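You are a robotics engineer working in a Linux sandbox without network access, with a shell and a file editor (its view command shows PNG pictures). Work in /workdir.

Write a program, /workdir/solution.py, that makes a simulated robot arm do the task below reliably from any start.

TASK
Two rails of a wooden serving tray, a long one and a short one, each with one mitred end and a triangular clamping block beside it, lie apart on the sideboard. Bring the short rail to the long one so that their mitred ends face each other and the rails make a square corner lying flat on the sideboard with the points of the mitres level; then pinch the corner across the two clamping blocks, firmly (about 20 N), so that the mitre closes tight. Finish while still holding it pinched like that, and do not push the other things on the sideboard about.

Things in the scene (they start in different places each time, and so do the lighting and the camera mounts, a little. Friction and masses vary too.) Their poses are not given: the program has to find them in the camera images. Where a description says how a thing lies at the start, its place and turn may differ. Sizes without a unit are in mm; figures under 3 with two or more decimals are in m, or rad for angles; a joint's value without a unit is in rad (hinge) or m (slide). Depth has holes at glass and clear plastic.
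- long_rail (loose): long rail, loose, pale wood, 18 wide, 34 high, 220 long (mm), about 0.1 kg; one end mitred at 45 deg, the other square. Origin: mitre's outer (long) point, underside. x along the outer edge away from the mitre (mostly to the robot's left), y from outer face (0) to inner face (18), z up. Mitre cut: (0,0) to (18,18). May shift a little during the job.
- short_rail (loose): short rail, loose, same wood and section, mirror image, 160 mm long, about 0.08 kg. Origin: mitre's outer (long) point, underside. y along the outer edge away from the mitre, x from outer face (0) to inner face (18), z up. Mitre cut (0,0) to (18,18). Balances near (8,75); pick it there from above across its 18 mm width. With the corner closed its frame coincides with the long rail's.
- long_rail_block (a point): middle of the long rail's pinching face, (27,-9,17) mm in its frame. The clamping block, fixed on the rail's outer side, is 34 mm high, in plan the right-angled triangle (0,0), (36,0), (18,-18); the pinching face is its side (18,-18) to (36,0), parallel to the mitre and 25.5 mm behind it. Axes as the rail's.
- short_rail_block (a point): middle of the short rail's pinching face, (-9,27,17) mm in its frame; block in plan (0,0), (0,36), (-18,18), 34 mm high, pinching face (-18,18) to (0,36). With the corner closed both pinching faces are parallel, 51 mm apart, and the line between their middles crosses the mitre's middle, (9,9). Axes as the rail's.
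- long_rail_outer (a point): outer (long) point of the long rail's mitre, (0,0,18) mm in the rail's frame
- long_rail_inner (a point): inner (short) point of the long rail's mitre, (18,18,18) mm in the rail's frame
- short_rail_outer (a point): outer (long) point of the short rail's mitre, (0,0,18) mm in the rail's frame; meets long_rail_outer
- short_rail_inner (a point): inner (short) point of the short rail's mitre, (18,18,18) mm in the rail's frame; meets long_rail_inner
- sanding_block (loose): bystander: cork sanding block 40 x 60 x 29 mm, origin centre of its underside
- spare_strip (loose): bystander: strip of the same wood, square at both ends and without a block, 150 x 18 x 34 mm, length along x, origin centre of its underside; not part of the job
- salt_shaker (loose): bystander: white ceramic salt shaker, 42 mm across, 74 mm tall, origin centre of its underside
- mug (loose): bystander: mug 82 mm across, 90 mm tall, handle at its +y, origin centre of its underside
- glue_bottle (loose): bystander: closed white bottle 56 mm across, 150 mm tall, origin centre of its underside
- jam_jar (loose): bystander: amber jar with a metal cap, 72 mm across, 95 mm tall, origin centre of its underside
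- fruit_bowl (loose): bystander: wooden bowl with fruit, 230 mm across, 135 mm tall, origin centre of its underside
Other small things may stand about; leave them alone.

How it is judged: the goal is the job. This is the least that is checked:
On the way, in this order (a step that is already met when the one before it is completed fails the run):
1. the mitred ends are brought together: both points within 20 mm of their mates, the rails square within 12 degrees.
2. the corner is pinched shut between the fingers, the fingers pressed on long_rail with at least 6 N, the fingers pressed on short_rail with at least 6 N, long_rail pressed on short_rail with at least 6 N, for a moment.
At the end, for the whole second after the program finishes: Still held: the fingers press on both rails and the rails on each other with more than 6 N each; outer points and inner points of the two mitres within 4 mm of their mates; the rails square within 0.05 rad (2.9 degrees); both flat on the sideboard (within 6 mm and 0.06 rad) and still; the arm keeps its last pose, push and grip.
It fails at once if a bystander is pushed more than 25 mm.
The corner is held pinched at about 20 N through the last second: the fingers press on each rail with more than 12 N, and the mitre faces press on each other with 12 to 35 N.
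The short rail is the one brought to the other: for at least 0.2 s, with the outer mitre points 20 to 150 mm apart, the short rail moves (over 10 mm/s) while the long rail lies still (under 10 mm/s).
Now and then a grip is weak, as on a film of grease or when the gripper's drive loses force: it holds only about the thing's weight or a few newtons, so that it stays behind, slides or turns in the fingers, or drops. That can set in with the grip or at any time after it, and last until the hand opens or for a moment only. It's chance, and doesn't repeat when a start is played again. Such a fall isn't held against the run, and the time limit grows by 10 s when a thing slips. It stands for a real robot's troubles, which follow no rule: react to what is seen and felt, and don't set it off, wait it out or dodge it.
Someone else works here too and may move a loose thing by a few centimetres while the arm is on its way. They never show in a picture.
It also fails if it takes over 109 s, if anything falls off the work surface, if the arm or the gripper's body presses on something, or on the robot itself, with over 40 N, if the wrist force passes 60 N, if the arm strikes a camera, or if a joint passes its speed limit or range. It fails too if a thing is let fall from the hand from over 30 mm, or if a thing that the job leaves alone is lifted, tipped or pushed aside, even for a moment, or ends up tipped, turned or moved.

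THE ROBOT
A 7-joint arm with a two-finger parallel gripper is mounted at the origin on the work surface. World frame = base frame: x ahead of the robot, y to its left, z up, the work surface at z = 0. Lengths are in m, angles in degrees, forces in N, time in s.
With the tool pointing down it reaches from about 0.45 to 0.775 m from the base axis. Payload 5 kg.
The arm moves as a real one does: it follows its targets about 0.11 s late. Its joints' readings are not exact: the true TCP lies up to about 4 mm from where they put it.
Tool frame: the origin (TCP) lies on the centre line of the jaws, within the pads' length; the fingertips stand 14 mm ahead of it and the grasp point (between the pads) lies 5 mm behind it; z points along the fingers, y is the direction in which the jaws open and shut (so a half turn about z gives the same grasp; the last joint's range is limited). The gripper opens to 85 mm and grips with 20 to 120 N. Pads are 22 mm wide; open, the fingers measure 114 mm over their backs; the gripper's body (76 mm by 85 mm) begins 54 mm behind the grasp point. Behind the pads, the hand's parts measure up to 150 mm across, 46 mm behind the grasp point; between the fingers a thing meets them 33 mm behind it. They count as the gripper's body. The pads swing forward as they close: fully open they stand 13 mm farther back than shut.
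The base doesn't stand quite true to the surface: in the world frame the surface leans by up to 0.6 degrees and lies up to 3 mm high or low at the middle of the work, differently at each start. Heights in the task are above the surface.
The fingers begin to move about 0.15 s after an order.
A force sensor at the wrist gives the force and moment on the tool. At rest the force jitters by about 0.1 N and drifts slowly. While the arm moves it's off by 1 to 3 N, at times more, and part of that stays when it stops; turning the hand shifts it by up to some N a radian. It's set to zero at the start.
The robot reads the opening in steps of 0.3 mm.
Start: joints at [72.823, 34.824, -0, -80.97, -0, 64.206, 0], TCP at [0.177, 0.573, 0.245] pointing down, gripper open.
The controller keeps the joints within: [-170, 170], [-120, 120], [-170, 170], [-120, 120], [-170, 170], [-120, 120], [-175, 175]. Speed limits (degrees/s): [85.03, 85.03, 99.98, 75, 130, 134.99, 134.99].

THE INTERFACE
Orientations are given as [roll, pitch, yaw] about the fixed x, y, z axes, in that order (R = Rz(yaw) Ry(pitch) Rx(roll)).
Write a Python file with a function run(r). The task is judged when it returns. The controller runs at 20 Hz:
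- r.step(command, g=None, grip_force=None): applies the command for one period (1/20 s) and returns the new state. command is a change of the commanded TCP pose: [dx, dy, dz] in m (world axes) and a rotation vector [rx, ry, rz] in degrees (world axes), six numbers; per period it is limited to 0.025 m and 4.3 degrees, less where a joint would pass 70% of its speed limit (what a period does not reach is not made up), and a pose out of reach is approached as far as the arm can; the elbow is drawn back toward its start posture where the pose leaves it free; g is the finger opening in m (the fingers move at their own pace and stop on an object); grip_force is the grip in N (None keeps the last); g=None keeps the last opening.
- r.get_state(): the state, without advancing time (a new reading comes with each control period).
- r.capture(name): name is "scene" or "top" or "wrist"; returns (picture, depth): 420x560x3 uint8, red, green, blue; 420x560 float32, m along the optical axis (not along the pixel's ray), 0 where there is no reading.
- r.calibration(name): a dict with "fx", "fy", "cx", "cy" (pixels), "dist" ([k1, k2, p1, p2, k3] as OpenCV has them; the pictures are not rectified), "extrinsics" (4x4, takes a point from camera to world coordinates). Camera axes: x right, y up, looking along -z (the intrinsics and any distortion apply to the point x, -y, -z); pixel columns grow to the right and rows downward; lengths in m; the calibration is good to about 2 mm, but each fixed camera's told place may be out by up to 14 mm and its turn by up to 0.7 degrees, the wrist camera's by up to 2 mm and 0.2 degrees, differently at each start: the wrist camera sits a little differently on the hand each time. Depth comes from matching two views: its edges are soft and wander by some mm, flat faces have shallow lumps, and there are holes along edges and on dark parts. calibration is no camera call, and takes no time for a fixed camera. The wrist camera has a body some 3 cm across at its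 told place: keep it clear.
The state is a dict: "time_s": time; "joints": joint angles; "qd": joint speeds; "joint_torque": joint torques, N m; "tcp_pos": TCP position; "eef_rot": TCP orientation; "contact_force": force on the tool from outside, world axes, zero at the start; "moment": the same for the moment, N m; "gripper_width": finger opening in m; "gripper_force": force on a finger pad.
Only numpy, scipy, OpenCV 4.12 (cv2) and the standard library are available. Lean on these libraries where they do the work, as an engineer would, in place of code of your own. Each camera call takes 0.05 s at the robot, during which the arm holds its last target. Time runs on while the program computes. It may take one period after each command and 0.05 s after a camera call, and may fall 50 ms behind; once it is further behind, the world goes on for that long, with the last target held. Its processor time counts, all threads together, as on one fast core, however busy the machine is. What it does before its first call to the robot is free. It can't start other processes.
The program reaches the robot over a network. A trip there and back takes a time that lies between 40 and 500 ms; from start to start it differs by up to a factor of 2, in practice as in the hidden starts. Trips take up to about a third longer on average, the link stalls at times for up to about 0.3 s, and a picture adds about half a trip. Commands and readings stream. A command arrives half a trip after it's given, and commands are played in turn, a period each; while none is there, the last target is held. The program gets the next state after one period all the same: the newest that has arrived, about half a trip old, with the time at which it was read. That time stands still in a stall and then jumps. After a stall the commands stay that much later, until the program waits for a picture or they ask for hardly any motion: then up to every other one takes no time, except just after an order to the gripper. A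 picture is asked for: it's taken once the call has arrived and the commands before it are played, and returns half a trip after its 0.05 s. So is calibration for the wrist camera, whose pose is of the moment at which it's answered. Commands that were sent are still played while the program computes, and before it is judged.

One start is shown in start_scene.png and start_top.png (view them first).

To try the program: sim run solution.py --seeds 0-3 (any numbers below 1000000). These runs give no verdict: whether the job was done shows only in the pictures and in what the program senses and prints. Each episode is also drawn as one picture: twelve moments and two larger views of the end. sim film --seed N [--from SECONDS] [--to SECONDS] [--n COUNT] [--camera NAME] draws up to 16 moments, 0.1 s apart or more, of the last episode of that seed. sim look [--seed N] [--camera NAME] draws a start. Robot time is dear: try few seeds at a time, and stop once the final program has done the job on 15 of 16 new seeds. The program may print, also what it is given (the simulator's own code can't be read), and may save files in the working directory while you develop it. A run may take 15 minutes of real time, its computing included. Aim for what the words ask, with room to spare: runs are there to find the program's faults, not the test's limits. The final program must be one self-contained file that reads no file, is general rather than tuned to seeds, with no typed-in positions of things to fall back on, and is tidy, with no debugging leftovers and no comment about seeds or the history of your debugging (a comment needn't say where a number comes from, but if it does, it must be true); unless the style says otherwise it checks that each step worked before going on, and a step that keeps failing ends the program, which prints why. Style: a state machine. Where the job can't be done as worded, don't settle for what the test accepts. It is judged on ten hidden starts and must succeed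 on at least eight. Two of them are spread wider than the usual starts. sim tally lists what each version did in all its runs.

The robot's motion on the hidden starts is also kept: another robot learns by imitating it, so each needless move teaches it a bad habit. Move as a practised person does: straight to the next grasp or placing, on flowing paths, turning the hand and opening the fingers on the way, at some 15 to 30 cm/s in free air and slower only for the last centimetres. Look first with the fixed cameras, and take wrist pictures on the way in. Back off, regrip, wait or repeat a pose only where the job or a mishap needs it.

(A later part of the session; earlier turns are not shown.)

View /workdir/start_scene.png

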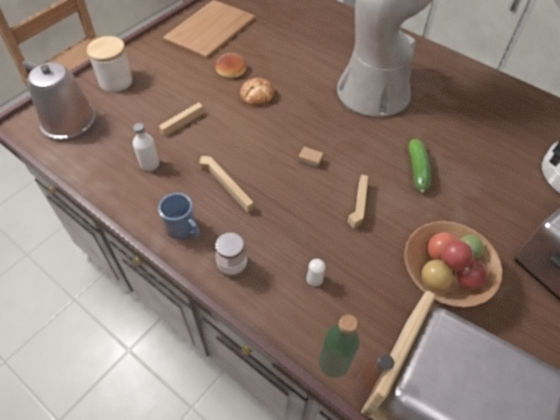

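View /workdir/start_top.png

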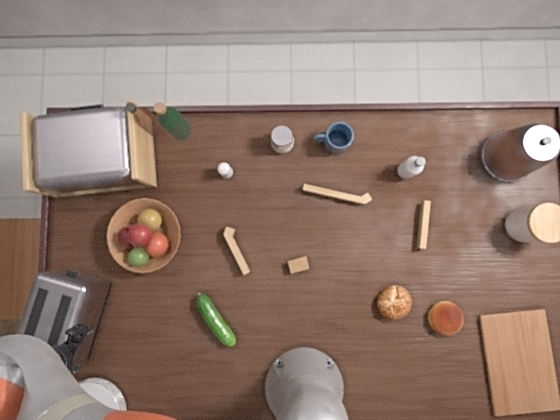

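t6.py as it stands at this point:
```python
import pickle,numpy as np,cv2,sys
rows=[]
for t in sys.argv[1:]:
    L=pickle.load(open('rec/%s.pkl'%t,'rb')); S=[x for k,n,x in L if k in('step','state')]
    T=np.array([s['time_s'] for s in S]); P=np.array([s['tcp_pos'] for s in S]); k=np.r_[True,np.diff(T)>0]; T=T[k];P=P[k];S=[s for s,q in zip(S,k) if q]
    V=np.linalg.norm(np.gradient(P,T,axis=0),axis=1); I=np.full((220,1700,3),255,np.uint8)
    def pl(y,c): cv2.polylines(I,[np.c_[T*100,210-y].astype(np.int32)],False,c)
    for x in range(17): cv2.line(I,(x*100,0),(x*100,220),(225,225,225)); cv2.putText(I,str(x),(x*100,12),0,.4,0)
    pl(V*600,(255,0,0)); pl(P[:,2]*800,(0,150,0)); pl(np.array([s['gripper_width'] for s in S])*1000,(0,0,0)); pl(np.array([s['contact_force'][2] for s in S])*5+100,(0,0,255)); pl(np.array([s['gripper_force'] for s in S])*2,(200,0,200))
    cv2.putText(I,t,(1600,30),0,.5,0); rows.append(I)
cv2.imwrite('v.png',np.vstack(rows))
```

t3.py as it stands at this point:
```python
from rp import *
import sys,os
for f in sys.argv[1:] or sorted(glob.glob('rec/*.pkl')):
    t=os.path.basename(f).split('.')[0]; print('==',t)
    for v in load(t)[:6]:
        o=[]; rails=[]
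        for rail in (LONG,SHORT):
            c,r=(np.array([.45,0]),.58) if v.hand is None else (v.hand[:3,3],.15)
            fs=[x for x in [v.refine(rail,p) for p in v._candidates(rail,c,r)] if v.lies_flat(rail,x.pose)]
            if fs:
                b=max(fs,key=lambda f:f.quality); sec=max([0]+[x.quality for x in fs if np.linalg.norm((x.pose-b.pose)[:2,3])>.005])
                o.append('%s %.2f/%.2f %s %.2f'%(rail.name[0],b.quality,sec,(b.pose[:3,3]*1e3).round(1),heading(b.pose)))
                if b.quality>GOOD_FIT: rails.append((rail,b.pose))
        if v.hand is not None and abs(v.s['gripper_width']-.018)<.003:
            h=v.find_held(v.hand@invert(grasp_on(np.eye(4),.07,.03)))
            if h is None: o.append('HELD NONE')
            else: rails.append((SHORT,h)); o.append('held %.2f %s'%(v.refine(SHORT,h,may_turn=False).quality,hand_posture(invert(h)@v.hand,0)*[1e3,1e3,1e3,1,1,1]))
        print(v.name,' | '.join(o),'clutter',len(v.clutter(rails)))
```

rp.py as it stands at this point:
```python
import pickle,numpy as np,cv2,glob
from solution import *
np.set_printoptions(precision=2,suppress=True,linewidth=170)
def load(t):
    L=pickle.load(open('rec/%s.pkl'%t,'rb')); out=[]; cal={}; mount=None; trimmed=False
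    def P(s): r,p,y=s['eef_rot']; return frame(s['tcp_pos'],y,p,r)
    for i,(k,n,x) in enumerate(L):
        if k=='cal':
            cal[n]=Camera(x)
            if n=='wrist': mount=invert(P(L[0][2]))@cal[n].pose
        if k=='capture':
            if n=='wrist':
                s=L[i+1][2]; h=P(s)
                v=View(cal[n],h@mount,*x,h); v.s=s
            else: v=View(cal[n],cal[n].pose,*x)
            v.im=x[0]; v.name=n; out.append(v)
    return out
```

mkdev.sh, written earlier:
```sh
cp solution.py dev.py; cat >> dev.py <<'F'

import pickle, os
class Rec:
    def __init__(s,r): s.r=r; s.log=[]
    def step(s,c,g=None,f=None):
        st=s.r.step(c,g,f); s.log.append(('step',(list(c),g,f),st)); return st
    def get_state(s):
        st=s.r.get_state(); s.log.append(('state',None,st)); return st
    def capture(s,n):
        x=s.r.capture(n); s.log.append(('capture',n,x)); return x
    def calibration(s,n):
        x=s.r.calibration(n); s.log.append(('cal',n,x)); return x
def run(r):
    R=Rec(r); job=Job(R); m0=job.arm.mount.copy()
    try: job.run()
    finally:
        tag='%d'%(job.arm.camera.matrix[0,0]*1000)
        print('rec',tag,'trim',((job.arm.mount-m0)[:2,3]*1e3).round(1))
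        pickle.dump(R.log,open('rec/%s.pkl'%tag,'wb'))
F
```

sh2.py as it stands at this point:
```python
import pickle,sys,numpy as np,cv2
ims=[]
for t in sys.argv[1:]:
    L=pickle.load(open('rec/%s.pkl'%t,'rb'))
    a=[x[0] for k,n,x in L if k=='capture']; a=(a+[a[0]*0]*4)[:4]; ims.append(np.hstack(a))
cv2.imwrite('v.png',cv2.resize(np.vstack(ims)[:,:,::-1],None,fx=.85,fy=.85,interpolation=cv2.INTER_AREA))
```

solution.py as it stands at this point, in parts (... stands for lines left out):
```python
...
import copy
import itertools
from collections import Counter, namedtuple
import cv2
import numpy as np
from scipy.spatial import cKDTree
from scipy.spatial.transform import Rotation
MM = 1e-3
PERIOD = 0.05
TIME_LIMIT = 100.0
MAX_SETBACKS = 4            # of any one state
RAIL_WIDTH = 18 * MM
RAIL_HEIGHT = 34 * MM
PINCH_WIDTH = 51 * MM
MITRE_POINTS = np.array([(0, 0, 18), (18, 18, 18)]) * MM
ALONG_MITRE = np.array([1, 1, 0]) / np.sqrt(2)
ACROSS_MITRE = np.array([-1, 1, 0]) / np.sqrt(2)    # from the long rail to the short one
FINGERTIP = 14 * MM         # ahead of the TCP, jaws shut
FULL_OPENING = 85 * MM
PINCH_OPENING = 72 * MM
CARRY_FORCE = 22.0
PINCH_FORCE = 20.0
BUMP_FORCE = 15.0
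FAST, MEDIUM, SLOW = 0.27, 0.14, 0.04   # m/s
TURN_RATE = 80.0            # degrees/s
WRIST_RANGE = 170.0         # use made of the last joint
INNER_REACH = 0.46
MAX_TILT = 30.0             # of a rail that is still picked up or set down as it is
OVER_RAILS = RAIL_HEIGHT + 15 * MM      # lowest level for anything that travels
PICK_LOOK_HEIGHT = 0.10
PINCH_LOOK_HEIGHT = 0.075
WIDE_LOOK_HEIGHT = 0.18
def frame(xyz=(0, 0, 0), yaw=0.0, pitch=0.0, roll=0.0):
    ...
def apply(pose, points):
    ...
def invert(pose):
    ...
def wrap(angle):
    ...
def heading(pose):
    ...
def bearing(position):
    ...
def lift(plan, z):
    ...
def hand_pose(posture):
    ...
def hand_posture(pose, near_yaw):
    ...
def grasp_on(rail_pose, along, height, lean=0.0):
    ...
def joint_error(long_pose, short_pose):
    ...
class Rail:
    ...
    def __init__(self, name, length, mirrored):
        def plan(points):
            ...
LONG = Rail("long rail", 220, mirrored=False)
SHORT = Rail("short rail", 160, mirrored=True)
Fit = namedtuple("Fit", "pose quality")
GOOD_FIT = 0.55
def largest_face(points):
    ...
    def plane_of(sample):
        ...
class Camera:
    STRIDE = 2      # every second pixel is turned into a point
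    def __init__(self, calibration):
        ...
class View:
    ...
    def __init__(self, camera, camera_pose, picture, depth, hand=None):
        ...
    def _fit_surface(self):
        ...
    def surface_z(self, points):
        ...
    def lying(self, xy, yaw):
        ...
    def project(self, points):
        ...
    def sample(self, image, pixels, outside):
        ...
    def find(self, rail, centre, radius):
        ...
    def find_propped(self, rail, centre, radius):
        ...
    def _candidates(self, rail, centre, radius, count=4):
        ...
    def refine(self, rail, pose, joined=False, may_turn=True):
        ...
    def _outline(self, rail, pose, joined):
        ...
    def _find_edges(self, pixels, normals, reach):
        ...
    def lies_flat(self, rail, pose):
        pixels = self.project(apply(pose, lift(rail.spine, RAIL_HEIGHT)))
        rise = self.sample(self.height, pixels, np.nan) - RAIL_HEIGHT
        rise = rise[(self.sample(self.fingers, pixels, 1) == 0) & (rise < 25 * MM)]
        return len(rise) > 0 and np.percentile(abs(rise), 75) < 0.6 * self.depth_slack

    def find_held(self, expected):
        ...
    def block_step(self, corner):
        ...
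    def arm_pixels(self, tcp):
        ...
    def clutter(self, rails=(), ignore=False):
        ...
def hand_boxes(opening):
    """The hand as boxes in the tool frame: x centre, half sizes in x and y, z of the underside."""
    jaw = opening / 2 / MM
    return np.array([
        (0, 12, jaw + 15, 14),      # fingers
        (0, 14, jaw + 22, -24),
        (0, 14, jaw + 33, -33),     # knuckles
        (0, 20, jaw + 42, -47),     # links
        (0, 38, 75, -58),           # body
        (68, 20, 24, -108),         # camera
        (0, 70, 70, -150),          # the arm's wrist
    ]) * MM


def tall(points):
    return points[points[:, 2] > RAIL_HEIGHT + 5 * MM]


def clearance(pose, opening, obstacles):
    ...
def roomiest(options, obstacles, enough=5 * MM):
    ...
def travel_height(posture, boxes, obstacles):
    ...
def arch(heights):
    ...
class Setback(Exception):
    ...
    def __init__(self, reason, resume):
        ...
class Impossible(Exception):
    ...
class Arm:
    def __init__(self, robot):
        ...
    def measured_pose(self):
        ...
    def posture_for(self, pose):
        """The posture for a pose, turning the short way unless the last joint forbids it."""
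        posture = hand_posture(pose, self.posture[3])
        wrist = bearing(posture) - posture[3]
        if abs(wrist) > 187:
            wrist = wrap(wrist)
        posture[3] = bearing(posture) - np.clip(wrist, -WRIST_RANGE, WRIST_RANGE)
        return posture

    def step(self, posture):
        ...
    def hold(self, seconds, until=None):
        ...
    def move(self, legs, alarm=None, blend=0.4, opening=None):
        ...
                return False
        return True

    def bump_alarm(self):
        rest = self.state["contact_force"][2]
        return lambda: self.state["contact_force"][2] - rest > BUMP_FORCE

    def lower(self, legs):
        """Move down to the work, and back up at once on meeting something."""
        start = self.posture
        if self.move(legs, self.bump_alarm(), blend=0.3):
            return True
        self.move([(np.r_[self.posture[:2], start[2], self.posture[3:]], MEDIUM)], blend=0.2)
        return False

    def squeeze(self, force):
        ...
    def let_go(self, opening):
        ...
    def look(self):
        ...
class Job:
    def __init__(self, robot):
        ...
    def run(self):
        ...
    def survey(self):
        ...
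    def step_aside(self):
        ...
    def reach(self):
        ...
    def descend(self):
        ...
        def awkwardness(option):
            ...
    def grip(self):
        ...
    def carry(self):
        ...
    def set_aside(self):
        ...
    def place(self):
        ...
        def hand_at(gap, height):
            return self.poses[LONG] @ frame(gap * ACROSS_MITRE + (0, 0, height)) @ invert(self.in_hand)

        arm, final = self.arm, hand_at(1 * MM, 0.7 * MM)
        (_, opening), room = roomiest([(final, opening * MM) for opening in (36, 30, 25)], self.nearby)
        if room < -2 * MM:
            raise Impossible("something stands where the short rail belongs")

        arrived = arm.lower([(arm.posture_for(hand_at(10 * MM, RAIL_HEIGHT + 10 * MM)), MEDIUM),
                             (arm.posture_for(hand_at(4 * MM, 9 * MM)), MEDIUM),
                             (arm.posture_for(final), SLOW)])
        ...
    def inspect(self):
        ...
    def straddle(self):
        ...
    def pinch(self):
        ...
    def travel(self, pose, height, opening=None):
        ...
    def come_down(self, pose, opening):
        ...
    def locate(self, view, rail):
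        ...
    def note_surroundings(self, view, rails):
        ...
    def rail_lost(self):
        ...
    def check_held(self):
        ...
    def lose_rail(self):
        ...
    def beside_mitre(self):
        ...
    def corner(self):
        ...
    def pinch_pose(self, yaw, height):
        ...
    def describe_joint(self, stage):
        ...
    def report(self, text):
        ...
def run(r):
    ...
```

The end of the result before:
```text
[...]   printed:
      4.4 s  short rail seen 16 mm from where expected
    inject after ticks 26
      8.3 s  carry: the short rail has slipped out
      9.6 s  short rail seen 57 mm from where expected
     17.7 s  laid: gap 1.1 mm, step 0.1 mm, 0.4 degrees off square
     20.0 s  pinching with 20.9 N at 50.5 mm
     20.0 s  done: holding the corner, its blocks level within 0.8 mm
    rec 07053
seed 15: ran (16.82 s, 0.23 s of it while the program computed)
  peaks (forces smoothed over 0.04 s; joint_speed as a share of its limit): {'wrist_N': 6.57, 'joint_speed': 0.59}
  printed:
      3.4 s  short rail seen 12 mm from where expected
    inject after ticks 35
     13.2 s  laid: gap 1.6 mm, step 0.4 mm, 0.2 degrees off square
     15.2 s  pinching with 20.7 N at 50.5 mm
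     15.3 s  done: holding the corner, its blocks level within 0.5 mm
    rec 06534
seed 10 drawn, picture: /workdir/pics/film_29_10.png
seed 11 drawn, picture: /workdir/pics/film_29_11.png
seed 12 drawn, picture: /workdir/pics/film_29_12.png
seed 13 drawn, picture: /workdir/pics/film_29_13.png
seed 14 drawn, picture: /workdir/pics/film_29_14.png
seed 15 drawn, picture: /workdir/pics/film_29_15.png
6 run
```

```bash
cd /workdir; python3 t6.py 06261 06955 06392 05752 07053 06534; cp v.png v2.png; sed -i 's/a=(a+\[a\[0\]\*0\]\*4)\[:4\]/a=(a[1:]+[a[0]*0]*4)[:4]/' sh2.py; python3 sh2.py 06955 06392 07053 05752; python3 t3.py 06955 06392 05752 06534 | grep held | sed 's/.*| held/held/'
```

View /workdir/v2.png

View /workdir/v.png

```text
held 1.00 [ 11.6   75.27  35.47 -89.97  -0.14 -10.78] clutter 0
held 0.86 [  9.63  74.99  23.99 -90.     0.03  -0.  ] clutter 0
held 0.85 [ 12.07  75.34  34.91 -90.02   0.13 -10.98] clutter 0
held 0.84 [  9.34  55.85  35.89 -90.01   0.03 -11.58] clutter 184
```

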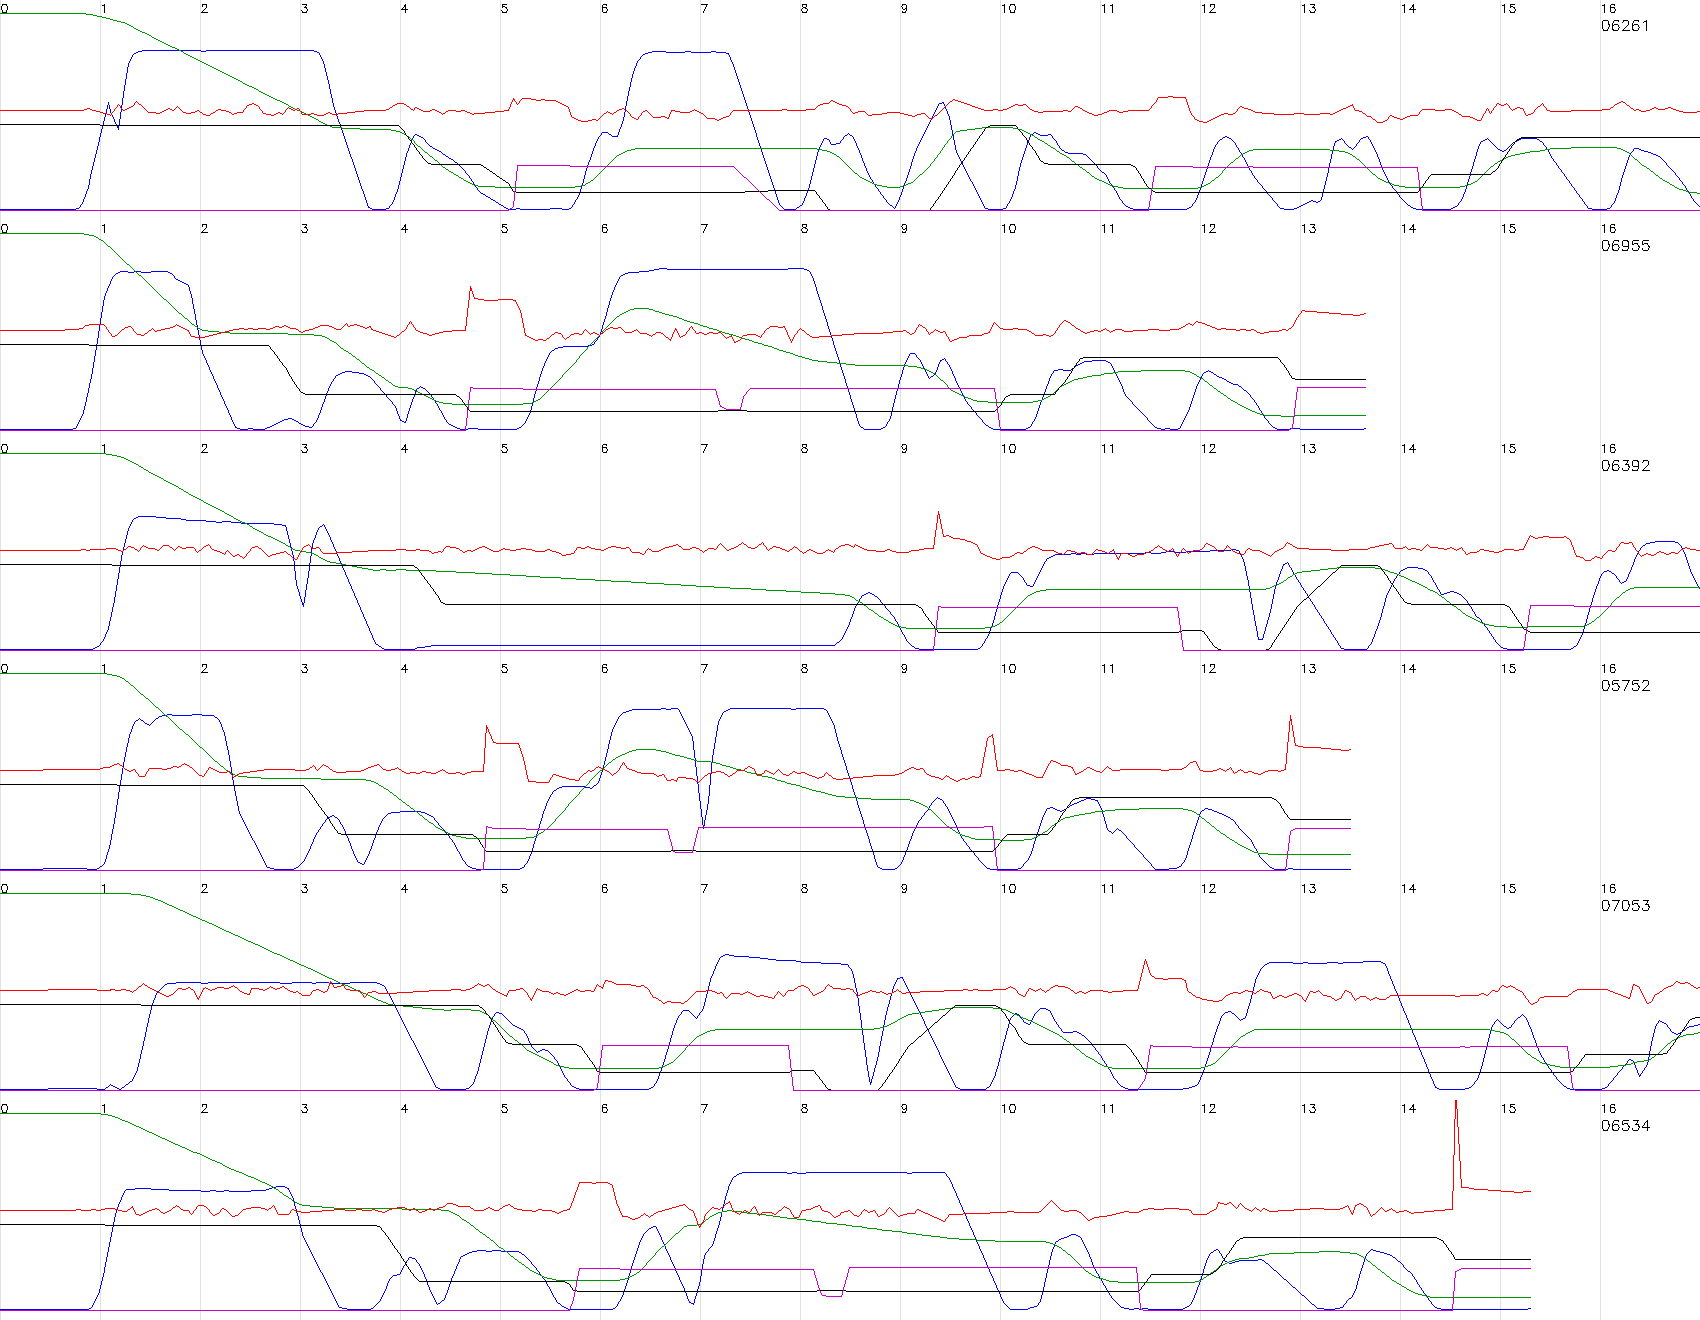

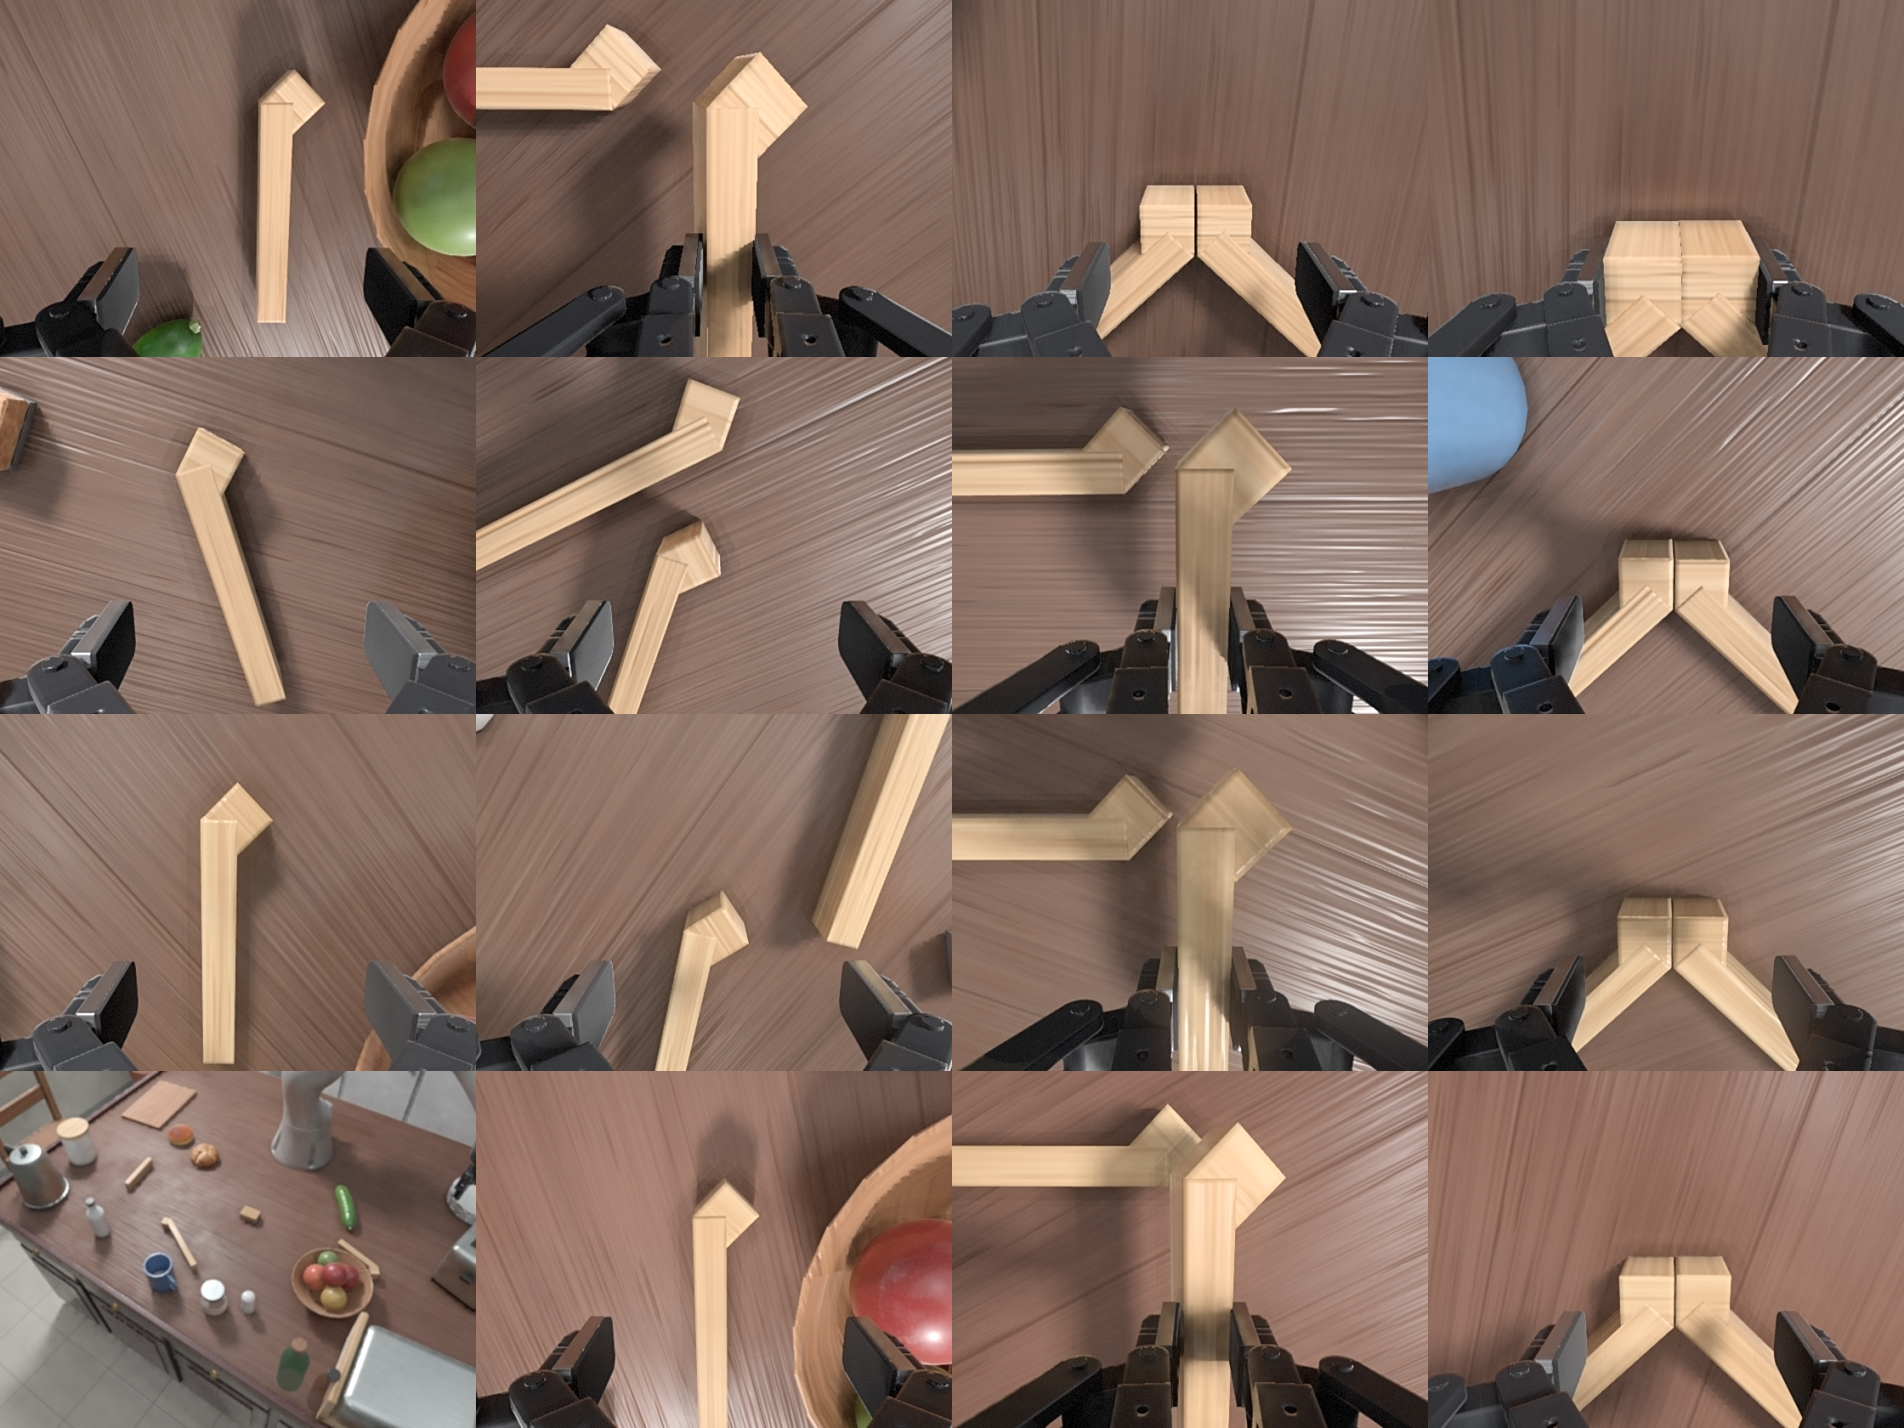

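```bash
cd /workdir; cat > t8.py <<'E'
from rp import *
import os
out=[]
for f in sorted(glob.glob('rec/*.pkl')):
    t=os.path.basename(f)[:-4]; v=load(t)[0]
    for rail in (SHORT,LONG):
        fs=[v.refine(rail,p) for p in v._candidates(rail,np.array([.45,0]),.58)]
        print(t,rail.name[0],[(round(float(x.quality),2),int(v.lies_flat(rail,x.pose)),*(x.pose[:2,3]*1e3).round().astype(int).tolist(),round(heading(x.pose))) for x in fs])
        b=max(fs,key=lambda x:x.quality)
        if rail is SHORT and (b.quality<.85 or not v.lies_flat(rail,b.pose)):
            b=fs[0]; Z=8; I=cv2.resize(v.im[:,:,::-1],None,fx=Z,fy=Z,interpolation=cv2.INTER_CUBIC)
            loc,n,up,_=v._outline(SHORT,b.pose,False); px=v.project(apply(b.pose,loc)); sh,fd=v._find_edges(px,n,2.5)
            for p,q,u in zip(px,px+sh[:,None]*n,up):
                cv2.circle(I,tuple(((p+.5)*Z).astype(int).tolist()),2,(0,255,0) if u else (255,0,0),-1); cv2.circle(I,tuple(((q+.5)*Z).astype(int).tolist()),2,(0,0,255),-1)
            c=(px.mean(0)*Z).astype(int); out.append(I[c[1]-280:c[1]+280,c[0]-280:c[0]+280])
cv2.imwrite('v.png',np.hstack(out[:4]))
E
python3 t8.py
```

View /workdir/v.png

```text
04970 s [(1.0, 1, 556, 271, -52), (0.14, 1, 349, -407, -81), (0.52, 1, 608, -241, -12), (0.21, 1, 657, -91, 168)]
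04970 l [(0.91, 1, 621, -258, 77), (0.0, 1, 654, -31, -103), (0.14, 1, 627, -228, 77), (0.14, 1, 650, -46, -102)]
05752 s [(0.96, 1, 424, 485, 165), (0.0, 0, 618, -134, -29), (0.14, 0, 581, -202, -28), (0.21, 1, 561, -416, 101)]
05752 l [(0.96, 0, 604, -196, 61), (0.0, 0, 697, 11, -119), (0.96, 0, 604, -196, 61), (0.14, 0, 622, -163, 61)]
05930 s [(1.0, 1, 452, 218, 1), (0.0, 1, 574, -7, 13), (0.14, 1, 375, -351, -96), (0.4, 1, 565, 96, -165)]
05930 l [(0.98, 1, 605, -63, 103), (0.0, 1, 537, 155, -77), (0.91, 1, 605, -63, 103), (0.14, 1, 540, 141, -77)]
05985 s [(1.0, 1, 400, 344, -76), (0.29, 1, 602, -43, 155), (0.07, 1, 619, -377, 97), (0.0, 1, 450, -377, -84)]
05985 l [(0.96, 1, 530, -189, 63), (0.0, 1, 618, 21, -117), (0.82, 1, 530, -189, 63), (0.14, 1, 611, 7, -117)]
06191 s [(0.94, 1, 357, 270, 22), (0.29, 1, 647, 16, 162), (0.14, 0, 571, -350, 100), (0.14, 1, 672, 75, 160)]
06191 l [(0.98, 1, 593, -138, 69), (0.21, 1, 654, 75, -110), (0.66, 1, 594, -136, 69), (0.07, 1, 656, 81, -111)]
06220 s [(1.0, 1, 472, 387, -120), (0.14, 1, 482, -100, 175), (0.34, 1, 479, -114, 176), (0.21, 1, 453, -212, -6)]
06220 l [(0.96, 1, 463, -273, 83), (0.79, 1, 463, -272, 83), (0.14, 1, 472, -42, -96), (0.29, 1, 468, -228, 83)]
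06261 s [(1.0, 1, 636, 119, 88), (0.21, 1, 649, -36, 165), (0.14, 1, 467, 141, -91), (0.14, 1, 578, -374, 104)]
06261 l [(0.96, 1, 604, -194, 73), (0.0, 1, 654, 28, -107), (0.65, 1, 604, -192, 73), (0.14, 1, 650, 18, -107)]
06373 s [(1.0, 1, 451, 277, -115), (0.14, 1, 556, -16, -179), (0.07, 1, 408, -387, -107), (0.21, 1, 540, -124, 0)]
06373 l [(0.96, 1, 556, -184, 89), (0.07, 1, 541, 45, -91), (0.21, 1, 556, -174, 89), (0.14, 1, 540, 33, -90)]
06392 s [(1.0, 1, 408, 213, -56), (0.21, 1, 641, -34, 1), (0.32, 1, 586, -397, 101), (0.21, 1, 656, 73, -179)]
06392 l [(1.0, 1, 657, -95, 90), (0.07, 1, 640, 134, -90), (0.14, 1, 657, -66, 90), (0.14, 1, 639, 118, -90)]
06534 s [(1.0, 1, 398, 331, -81), (0.0, 1, 630, -373, 105), (0.0, 1, 470, -398, -75), (0.33, 1, 614, -92, 168)]
06534 l [(0.94, 1, 577, -253, 76), (0.0, 1, 616, -24, -104), (0.07, 1, 613, -33, -104), (0.97, 1, 577, -252, 76)]
06555 s [(0.72, 1, 538, 240, -17), (0.0, 0, 537, -362, 107), (0.21, 0, 373, -392, -73), (0.0, 1, 635, -148, -28)]
06555 l [(0.96, 1, 622, -210, 62), (0.0, 1, 713, -1, -118), (0.14, 1, 712, -3, -118), (0.0, 1, 636, -183, 62)]
06567 s [(0.98, 1, 445, 323, -63), (0.36, 1, 514, -68, -7), (0.0, 1, 523, -368, 75), (0.21, 0, 369, -309, -105)]
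06567 l [(1.0, 1, 530, -87, 83), (0.0, 1, 540, 142, -97), (0.98, 1, 530, -87, 83), (0.21, 1, 537, 119, -97)]
06949 s [(1.0, 1, 551, 291, -137), (0.14, 1, 587, -427, 100), (0.0, 1, 503, -63, -9), (0.29, 1, 533, 38, 173)]
06949 l [(0.98, 1, 510, -127, 81), (0.21, 1, 526, 96, -98), (0.0, 1, 528, 102, -99), (0.14, 1, 512, -117, 81)]
06955 s [(1.0, 1, 389, 461, 159), (0.0, 1, 311, 309, -21), (0.0, 1, 586, -142, -41), (0.35, 1, 661, -74, 142)]
06955 l [(0.96, 1, 560, -199, 49), (0.0, 1, 694, -17, -131), (0.78, 1, 560, -199, 49), (0.14, 1, 689, -22, -131)]
07053 s [(1.0, 1, 506, 318, -39), (0.36, 1, 549, -93, 22), (0.29, 1, 523, 14, -158), (0.0, 0, 639, -400, 101)]
07053 l [(0.86, 1, 586, -142, 112), (0.07, 1, 484, 67, -68), (0.73, 1, 586, -142, 112), (0.14, 1, 490, 51, -68)]
452337 s [(1.0, 1, 499, 135, -62), (0.0, 1, 586, -48, -21), (0.07, 1, 457, -429, -99), (0.21, 1, 558, -121, -21)]
452337 l [(1.0, 1, 580, -112, 69), (0.0, 1, 646, 107, -111), (0.21, 1, 582, -106, 69), (0.21, 1, 640, 92, -111)]
```

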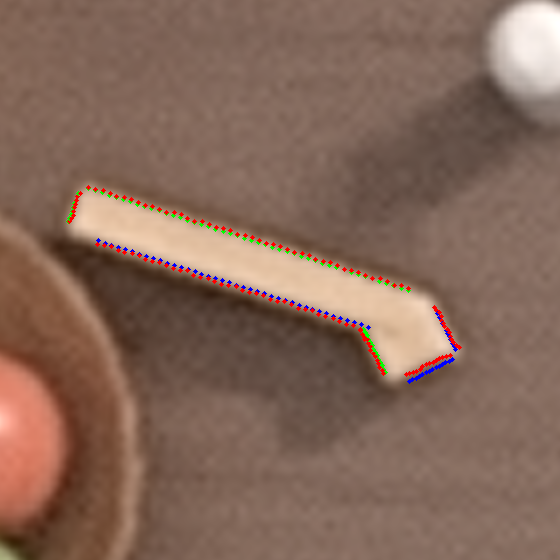

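```bash
cd /workdir; python3 - <<'E'
s=open('solution.py').read()
def rep(a,b):
    global s
    assert s.count(a)==1,(s.count(a),a); s=s.replace(a,b)
def cut(a,b,new=''):
    global s
    i=s.index(a); j=s.index(b,i); s=s[:i]+new+s[j:]
rep("""        return len(rise) > 0 and np.percentile(abs(rise), 75) < 0.6 * self.depth_slack""",
"""        limit = self.depth_slack if self.hand is None else 3 * MM
        return len(rise) > 0 and np.percentile(abs(rise), 75) < limit""")
cut("    jaw = opening / 2 / MM","def tall(",'''    jaw = opening / 2 / MM
    links = np.interp([46, 57, 68], [39, 82], [jaw + 33, max(jaw + 33, 69)])
    return np.array([
        (0, 12, jaw + 15, 14),      # fingers
        (0, 14, jaw + 22, -24),
        (0, 14, links[0], -33),     # knuckles and links, widening upward
        (0, 20, links[1], -46),
        (0, 20, links[2], -57),
        (0, 20, 75, -68),
        (0, 38, 43, -58),           # body
        (68, 20, 24, -108),         # camera
        (0, 70, 70, -150),          # the arm's wrist
    ]) * MM


''')
cut("        wrist = bearing(posture) - posture[3]\n","        posture[3] = bearing(posture) - np.clip",'''        wrist = bearing(posture) - posture[3]
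        # With the joint already near that end of its range, a slight twist beats a whole turn.
        at_limit = abs(wrist - (bearing(self.posture) - self.posture[3])) < 30
        if abs(wrist) > (190 if at_limit else 180):
            wrist = wrap(wrist)
''')
cut("    def lower(self, legs):","        self.move([(np.r_[self.posture[:2], start[2]",'''    def lower(self, legs, alarm=lambda: False):
        """Move down to the work, and back up at once on meeting something or on `alarm()`."""
        start, bump = self.posture, self.bump_alarm()
        if self.move(legs, lambda: bump() or alarm(), blend=0.3):
            return True
''')
rep("(arm.posture_for(final), SLOW)])","(arm.posture_for(final), SLOW)], self.rail_lost)")
open('solution.py','w').write(s)
E
sh mkdev.sh
mk(){ cp dev.py $1.py; cat >> $1.py; }
for v in "a 100 70 0" "b 120 -45 20"; do set -- $v; mk inj_$1 <<E
_carry=Job.carry
def carry(self):
    if not hasattr(self,'did'):
        self.did=1
        self.travel(grasp_on(self.poses[LONG]@frame(($2*MM,$3*MM,0),$4),0,0),0)
        self.arm.hold(.2); self.arm.opening=.022; self.arm.hold(.4); self.arm.opening=0; self.arm.hold(.8)
    return _carry(self)
Job.carry=carry
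E
done
mk inj_c <<'E'
_place=Job.place; _fh=View.find_held; _pp=Job.pinch_pose
def place(self):
    if not hasattr(self,'did'):
        self.did=1; self.in_hand=self.in_hand@frame((.002,.004,0))
    return _place(self)
Job.place=place
Job.pinch_pose=lambda self,yaw,h: _pp(self,45,h)
E
mk inj_d <<'E'
_fh=View.find_held; _sq=Arm.squeeze; n=[0,0]
def fh(self,e):
    n[0]+=1
    return None if n[0]==1 else _fh(self,e)
View.find_held=fh
_st=Rec.step
def step(s,c,g=None,f=None):
    if f==PINCH_FORCE and n[1]<2:
        if g==0: n[1]=1; g=.0512
        elif n[1]==1: n[1]=2
    return _st(s,c,g,f)
Rec.step=step
E
sim run inj_a.py --seeds 16-16; sim run inj_b.py --seeds 17-17; sim run inj_c.py --seeds 12-12; sim run inj_d.py --seeds 11-11
```

```text
seed 16: ran (23.66 s, 1.16 s of it while the program computed)
  peaks (forces smoothed over 0.04 s; joint_speed as a share of its limit): {'wrist_N': 3.94, 'joint_speed': 0.55}; upsets: ['long_rail was moved 20 mm at 8.0 s']
  printed:
      3.8 s  short rail seen 14 mm from where expected
     10.3 s  carry: the short rail has slipped out
     12.6 s  reach: the short rail is not where it was
     12.6 s  survey: no upright short rail in sight
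     17.2 s  survey: no upright short rail in sight
     18.5 s  survey: no upright short rail in sight
     19.9 s  survey: no upright short rail in sight
     21.2 s  survey: no upright short rail in sight
     21.2 s  stopped, job not done: survey keeps failing: no upright short rail in sight
    rec 06631
seed 16 drawn, picture: /workdir/pics/film_30_16.png
1 run
seed 17: ran (43.15 s, 1.98 s of it while the program computed)
  peaks (forces smoothed over 0.04 s; joint_speed as a share of its limit): {'wrist_N': 8.5, 'joint_speed': 0.62}
  printed:
      3.1 s  short rail seen 22 mm from where expected
      9.8 s  carry: the short rail has slipped out
     12.0 s  reach: the short rail is not where it was
     17.8 s  reach: the short rail is not where it was
     17.8 s  survey: no upright short rail in sight
     25.6 s  reach: the short rail is not where it was
     25.6 s  survey: no upright short rail in sight
     33.6 s  reach: the short rail is not where it was
     33.6 s  survey: no upright short rail in sight
     41.7 s  reach: the short rail is not where it was
     41.7 s  stopped, job not done: reach keeps failing: the short rail is not where it was
    rec 06179
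seed 17 drawn, picture: /workdir/pics/film_31_17.png
1 run
seed 12: ran (27.15 s, 0.14 s of it while the program computed)
  peaks (forces smoothed over 0.04 s; joint_speed as a share of its limit): {'wrist_N': 5.47, 'joint_speed': 0.55}
  printed:
      4.3 s  short rail seen 14 mm from where expected
     13.6 s  laid: gap 0.4 mm, step -4.2 mm, -1.4 degrees off square
     13.6 s  inspect: the mitres do not line up
     16.2 s  short rail seen 1 mm from where expected
     23.5 s  laid: gap 0.9 mm, step 0.6 mm, 0.1 degrees off square
     25.5 s  pinching with 21.7 N at 50.5 mm
     25.6 s  done: holding the corner, its blocks not in view
    rec 06392
seed 12 drawn, picture: /workdir/pics/film_32_12.png
1 run
seed 11: ran (24.58 s, 0.2 s of it while the program computed)
  peaks (forces smoothed over 0.04 s; joint_speed as a share of its limit): {'wrist_N': 6.97, 'joint_speed': 0.58}
  printed:
      2.4 s  short rail seen 19 mm from where expected
      8.6 s  carry: the short rail has turned in the fingers
     11.7 s  short rail seen 1 mm from where expected
     17.7 s  laid: gap 1.7 mm, step 0.0 mm, 0.3 degrees off square
     21.6 s  pinching with 0.5 N at 51.1 mm
     22.0 s  pinch: the pinch is weak
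     23.0 s  pinching with 21.4 N at 50.5 mm
     23.1 s  done: holding the corner, its blocks level within 0.7 mm
    rec 06955
seed 11 drawn, picture: /workdir/pics/film_33_11.png
1 run
```

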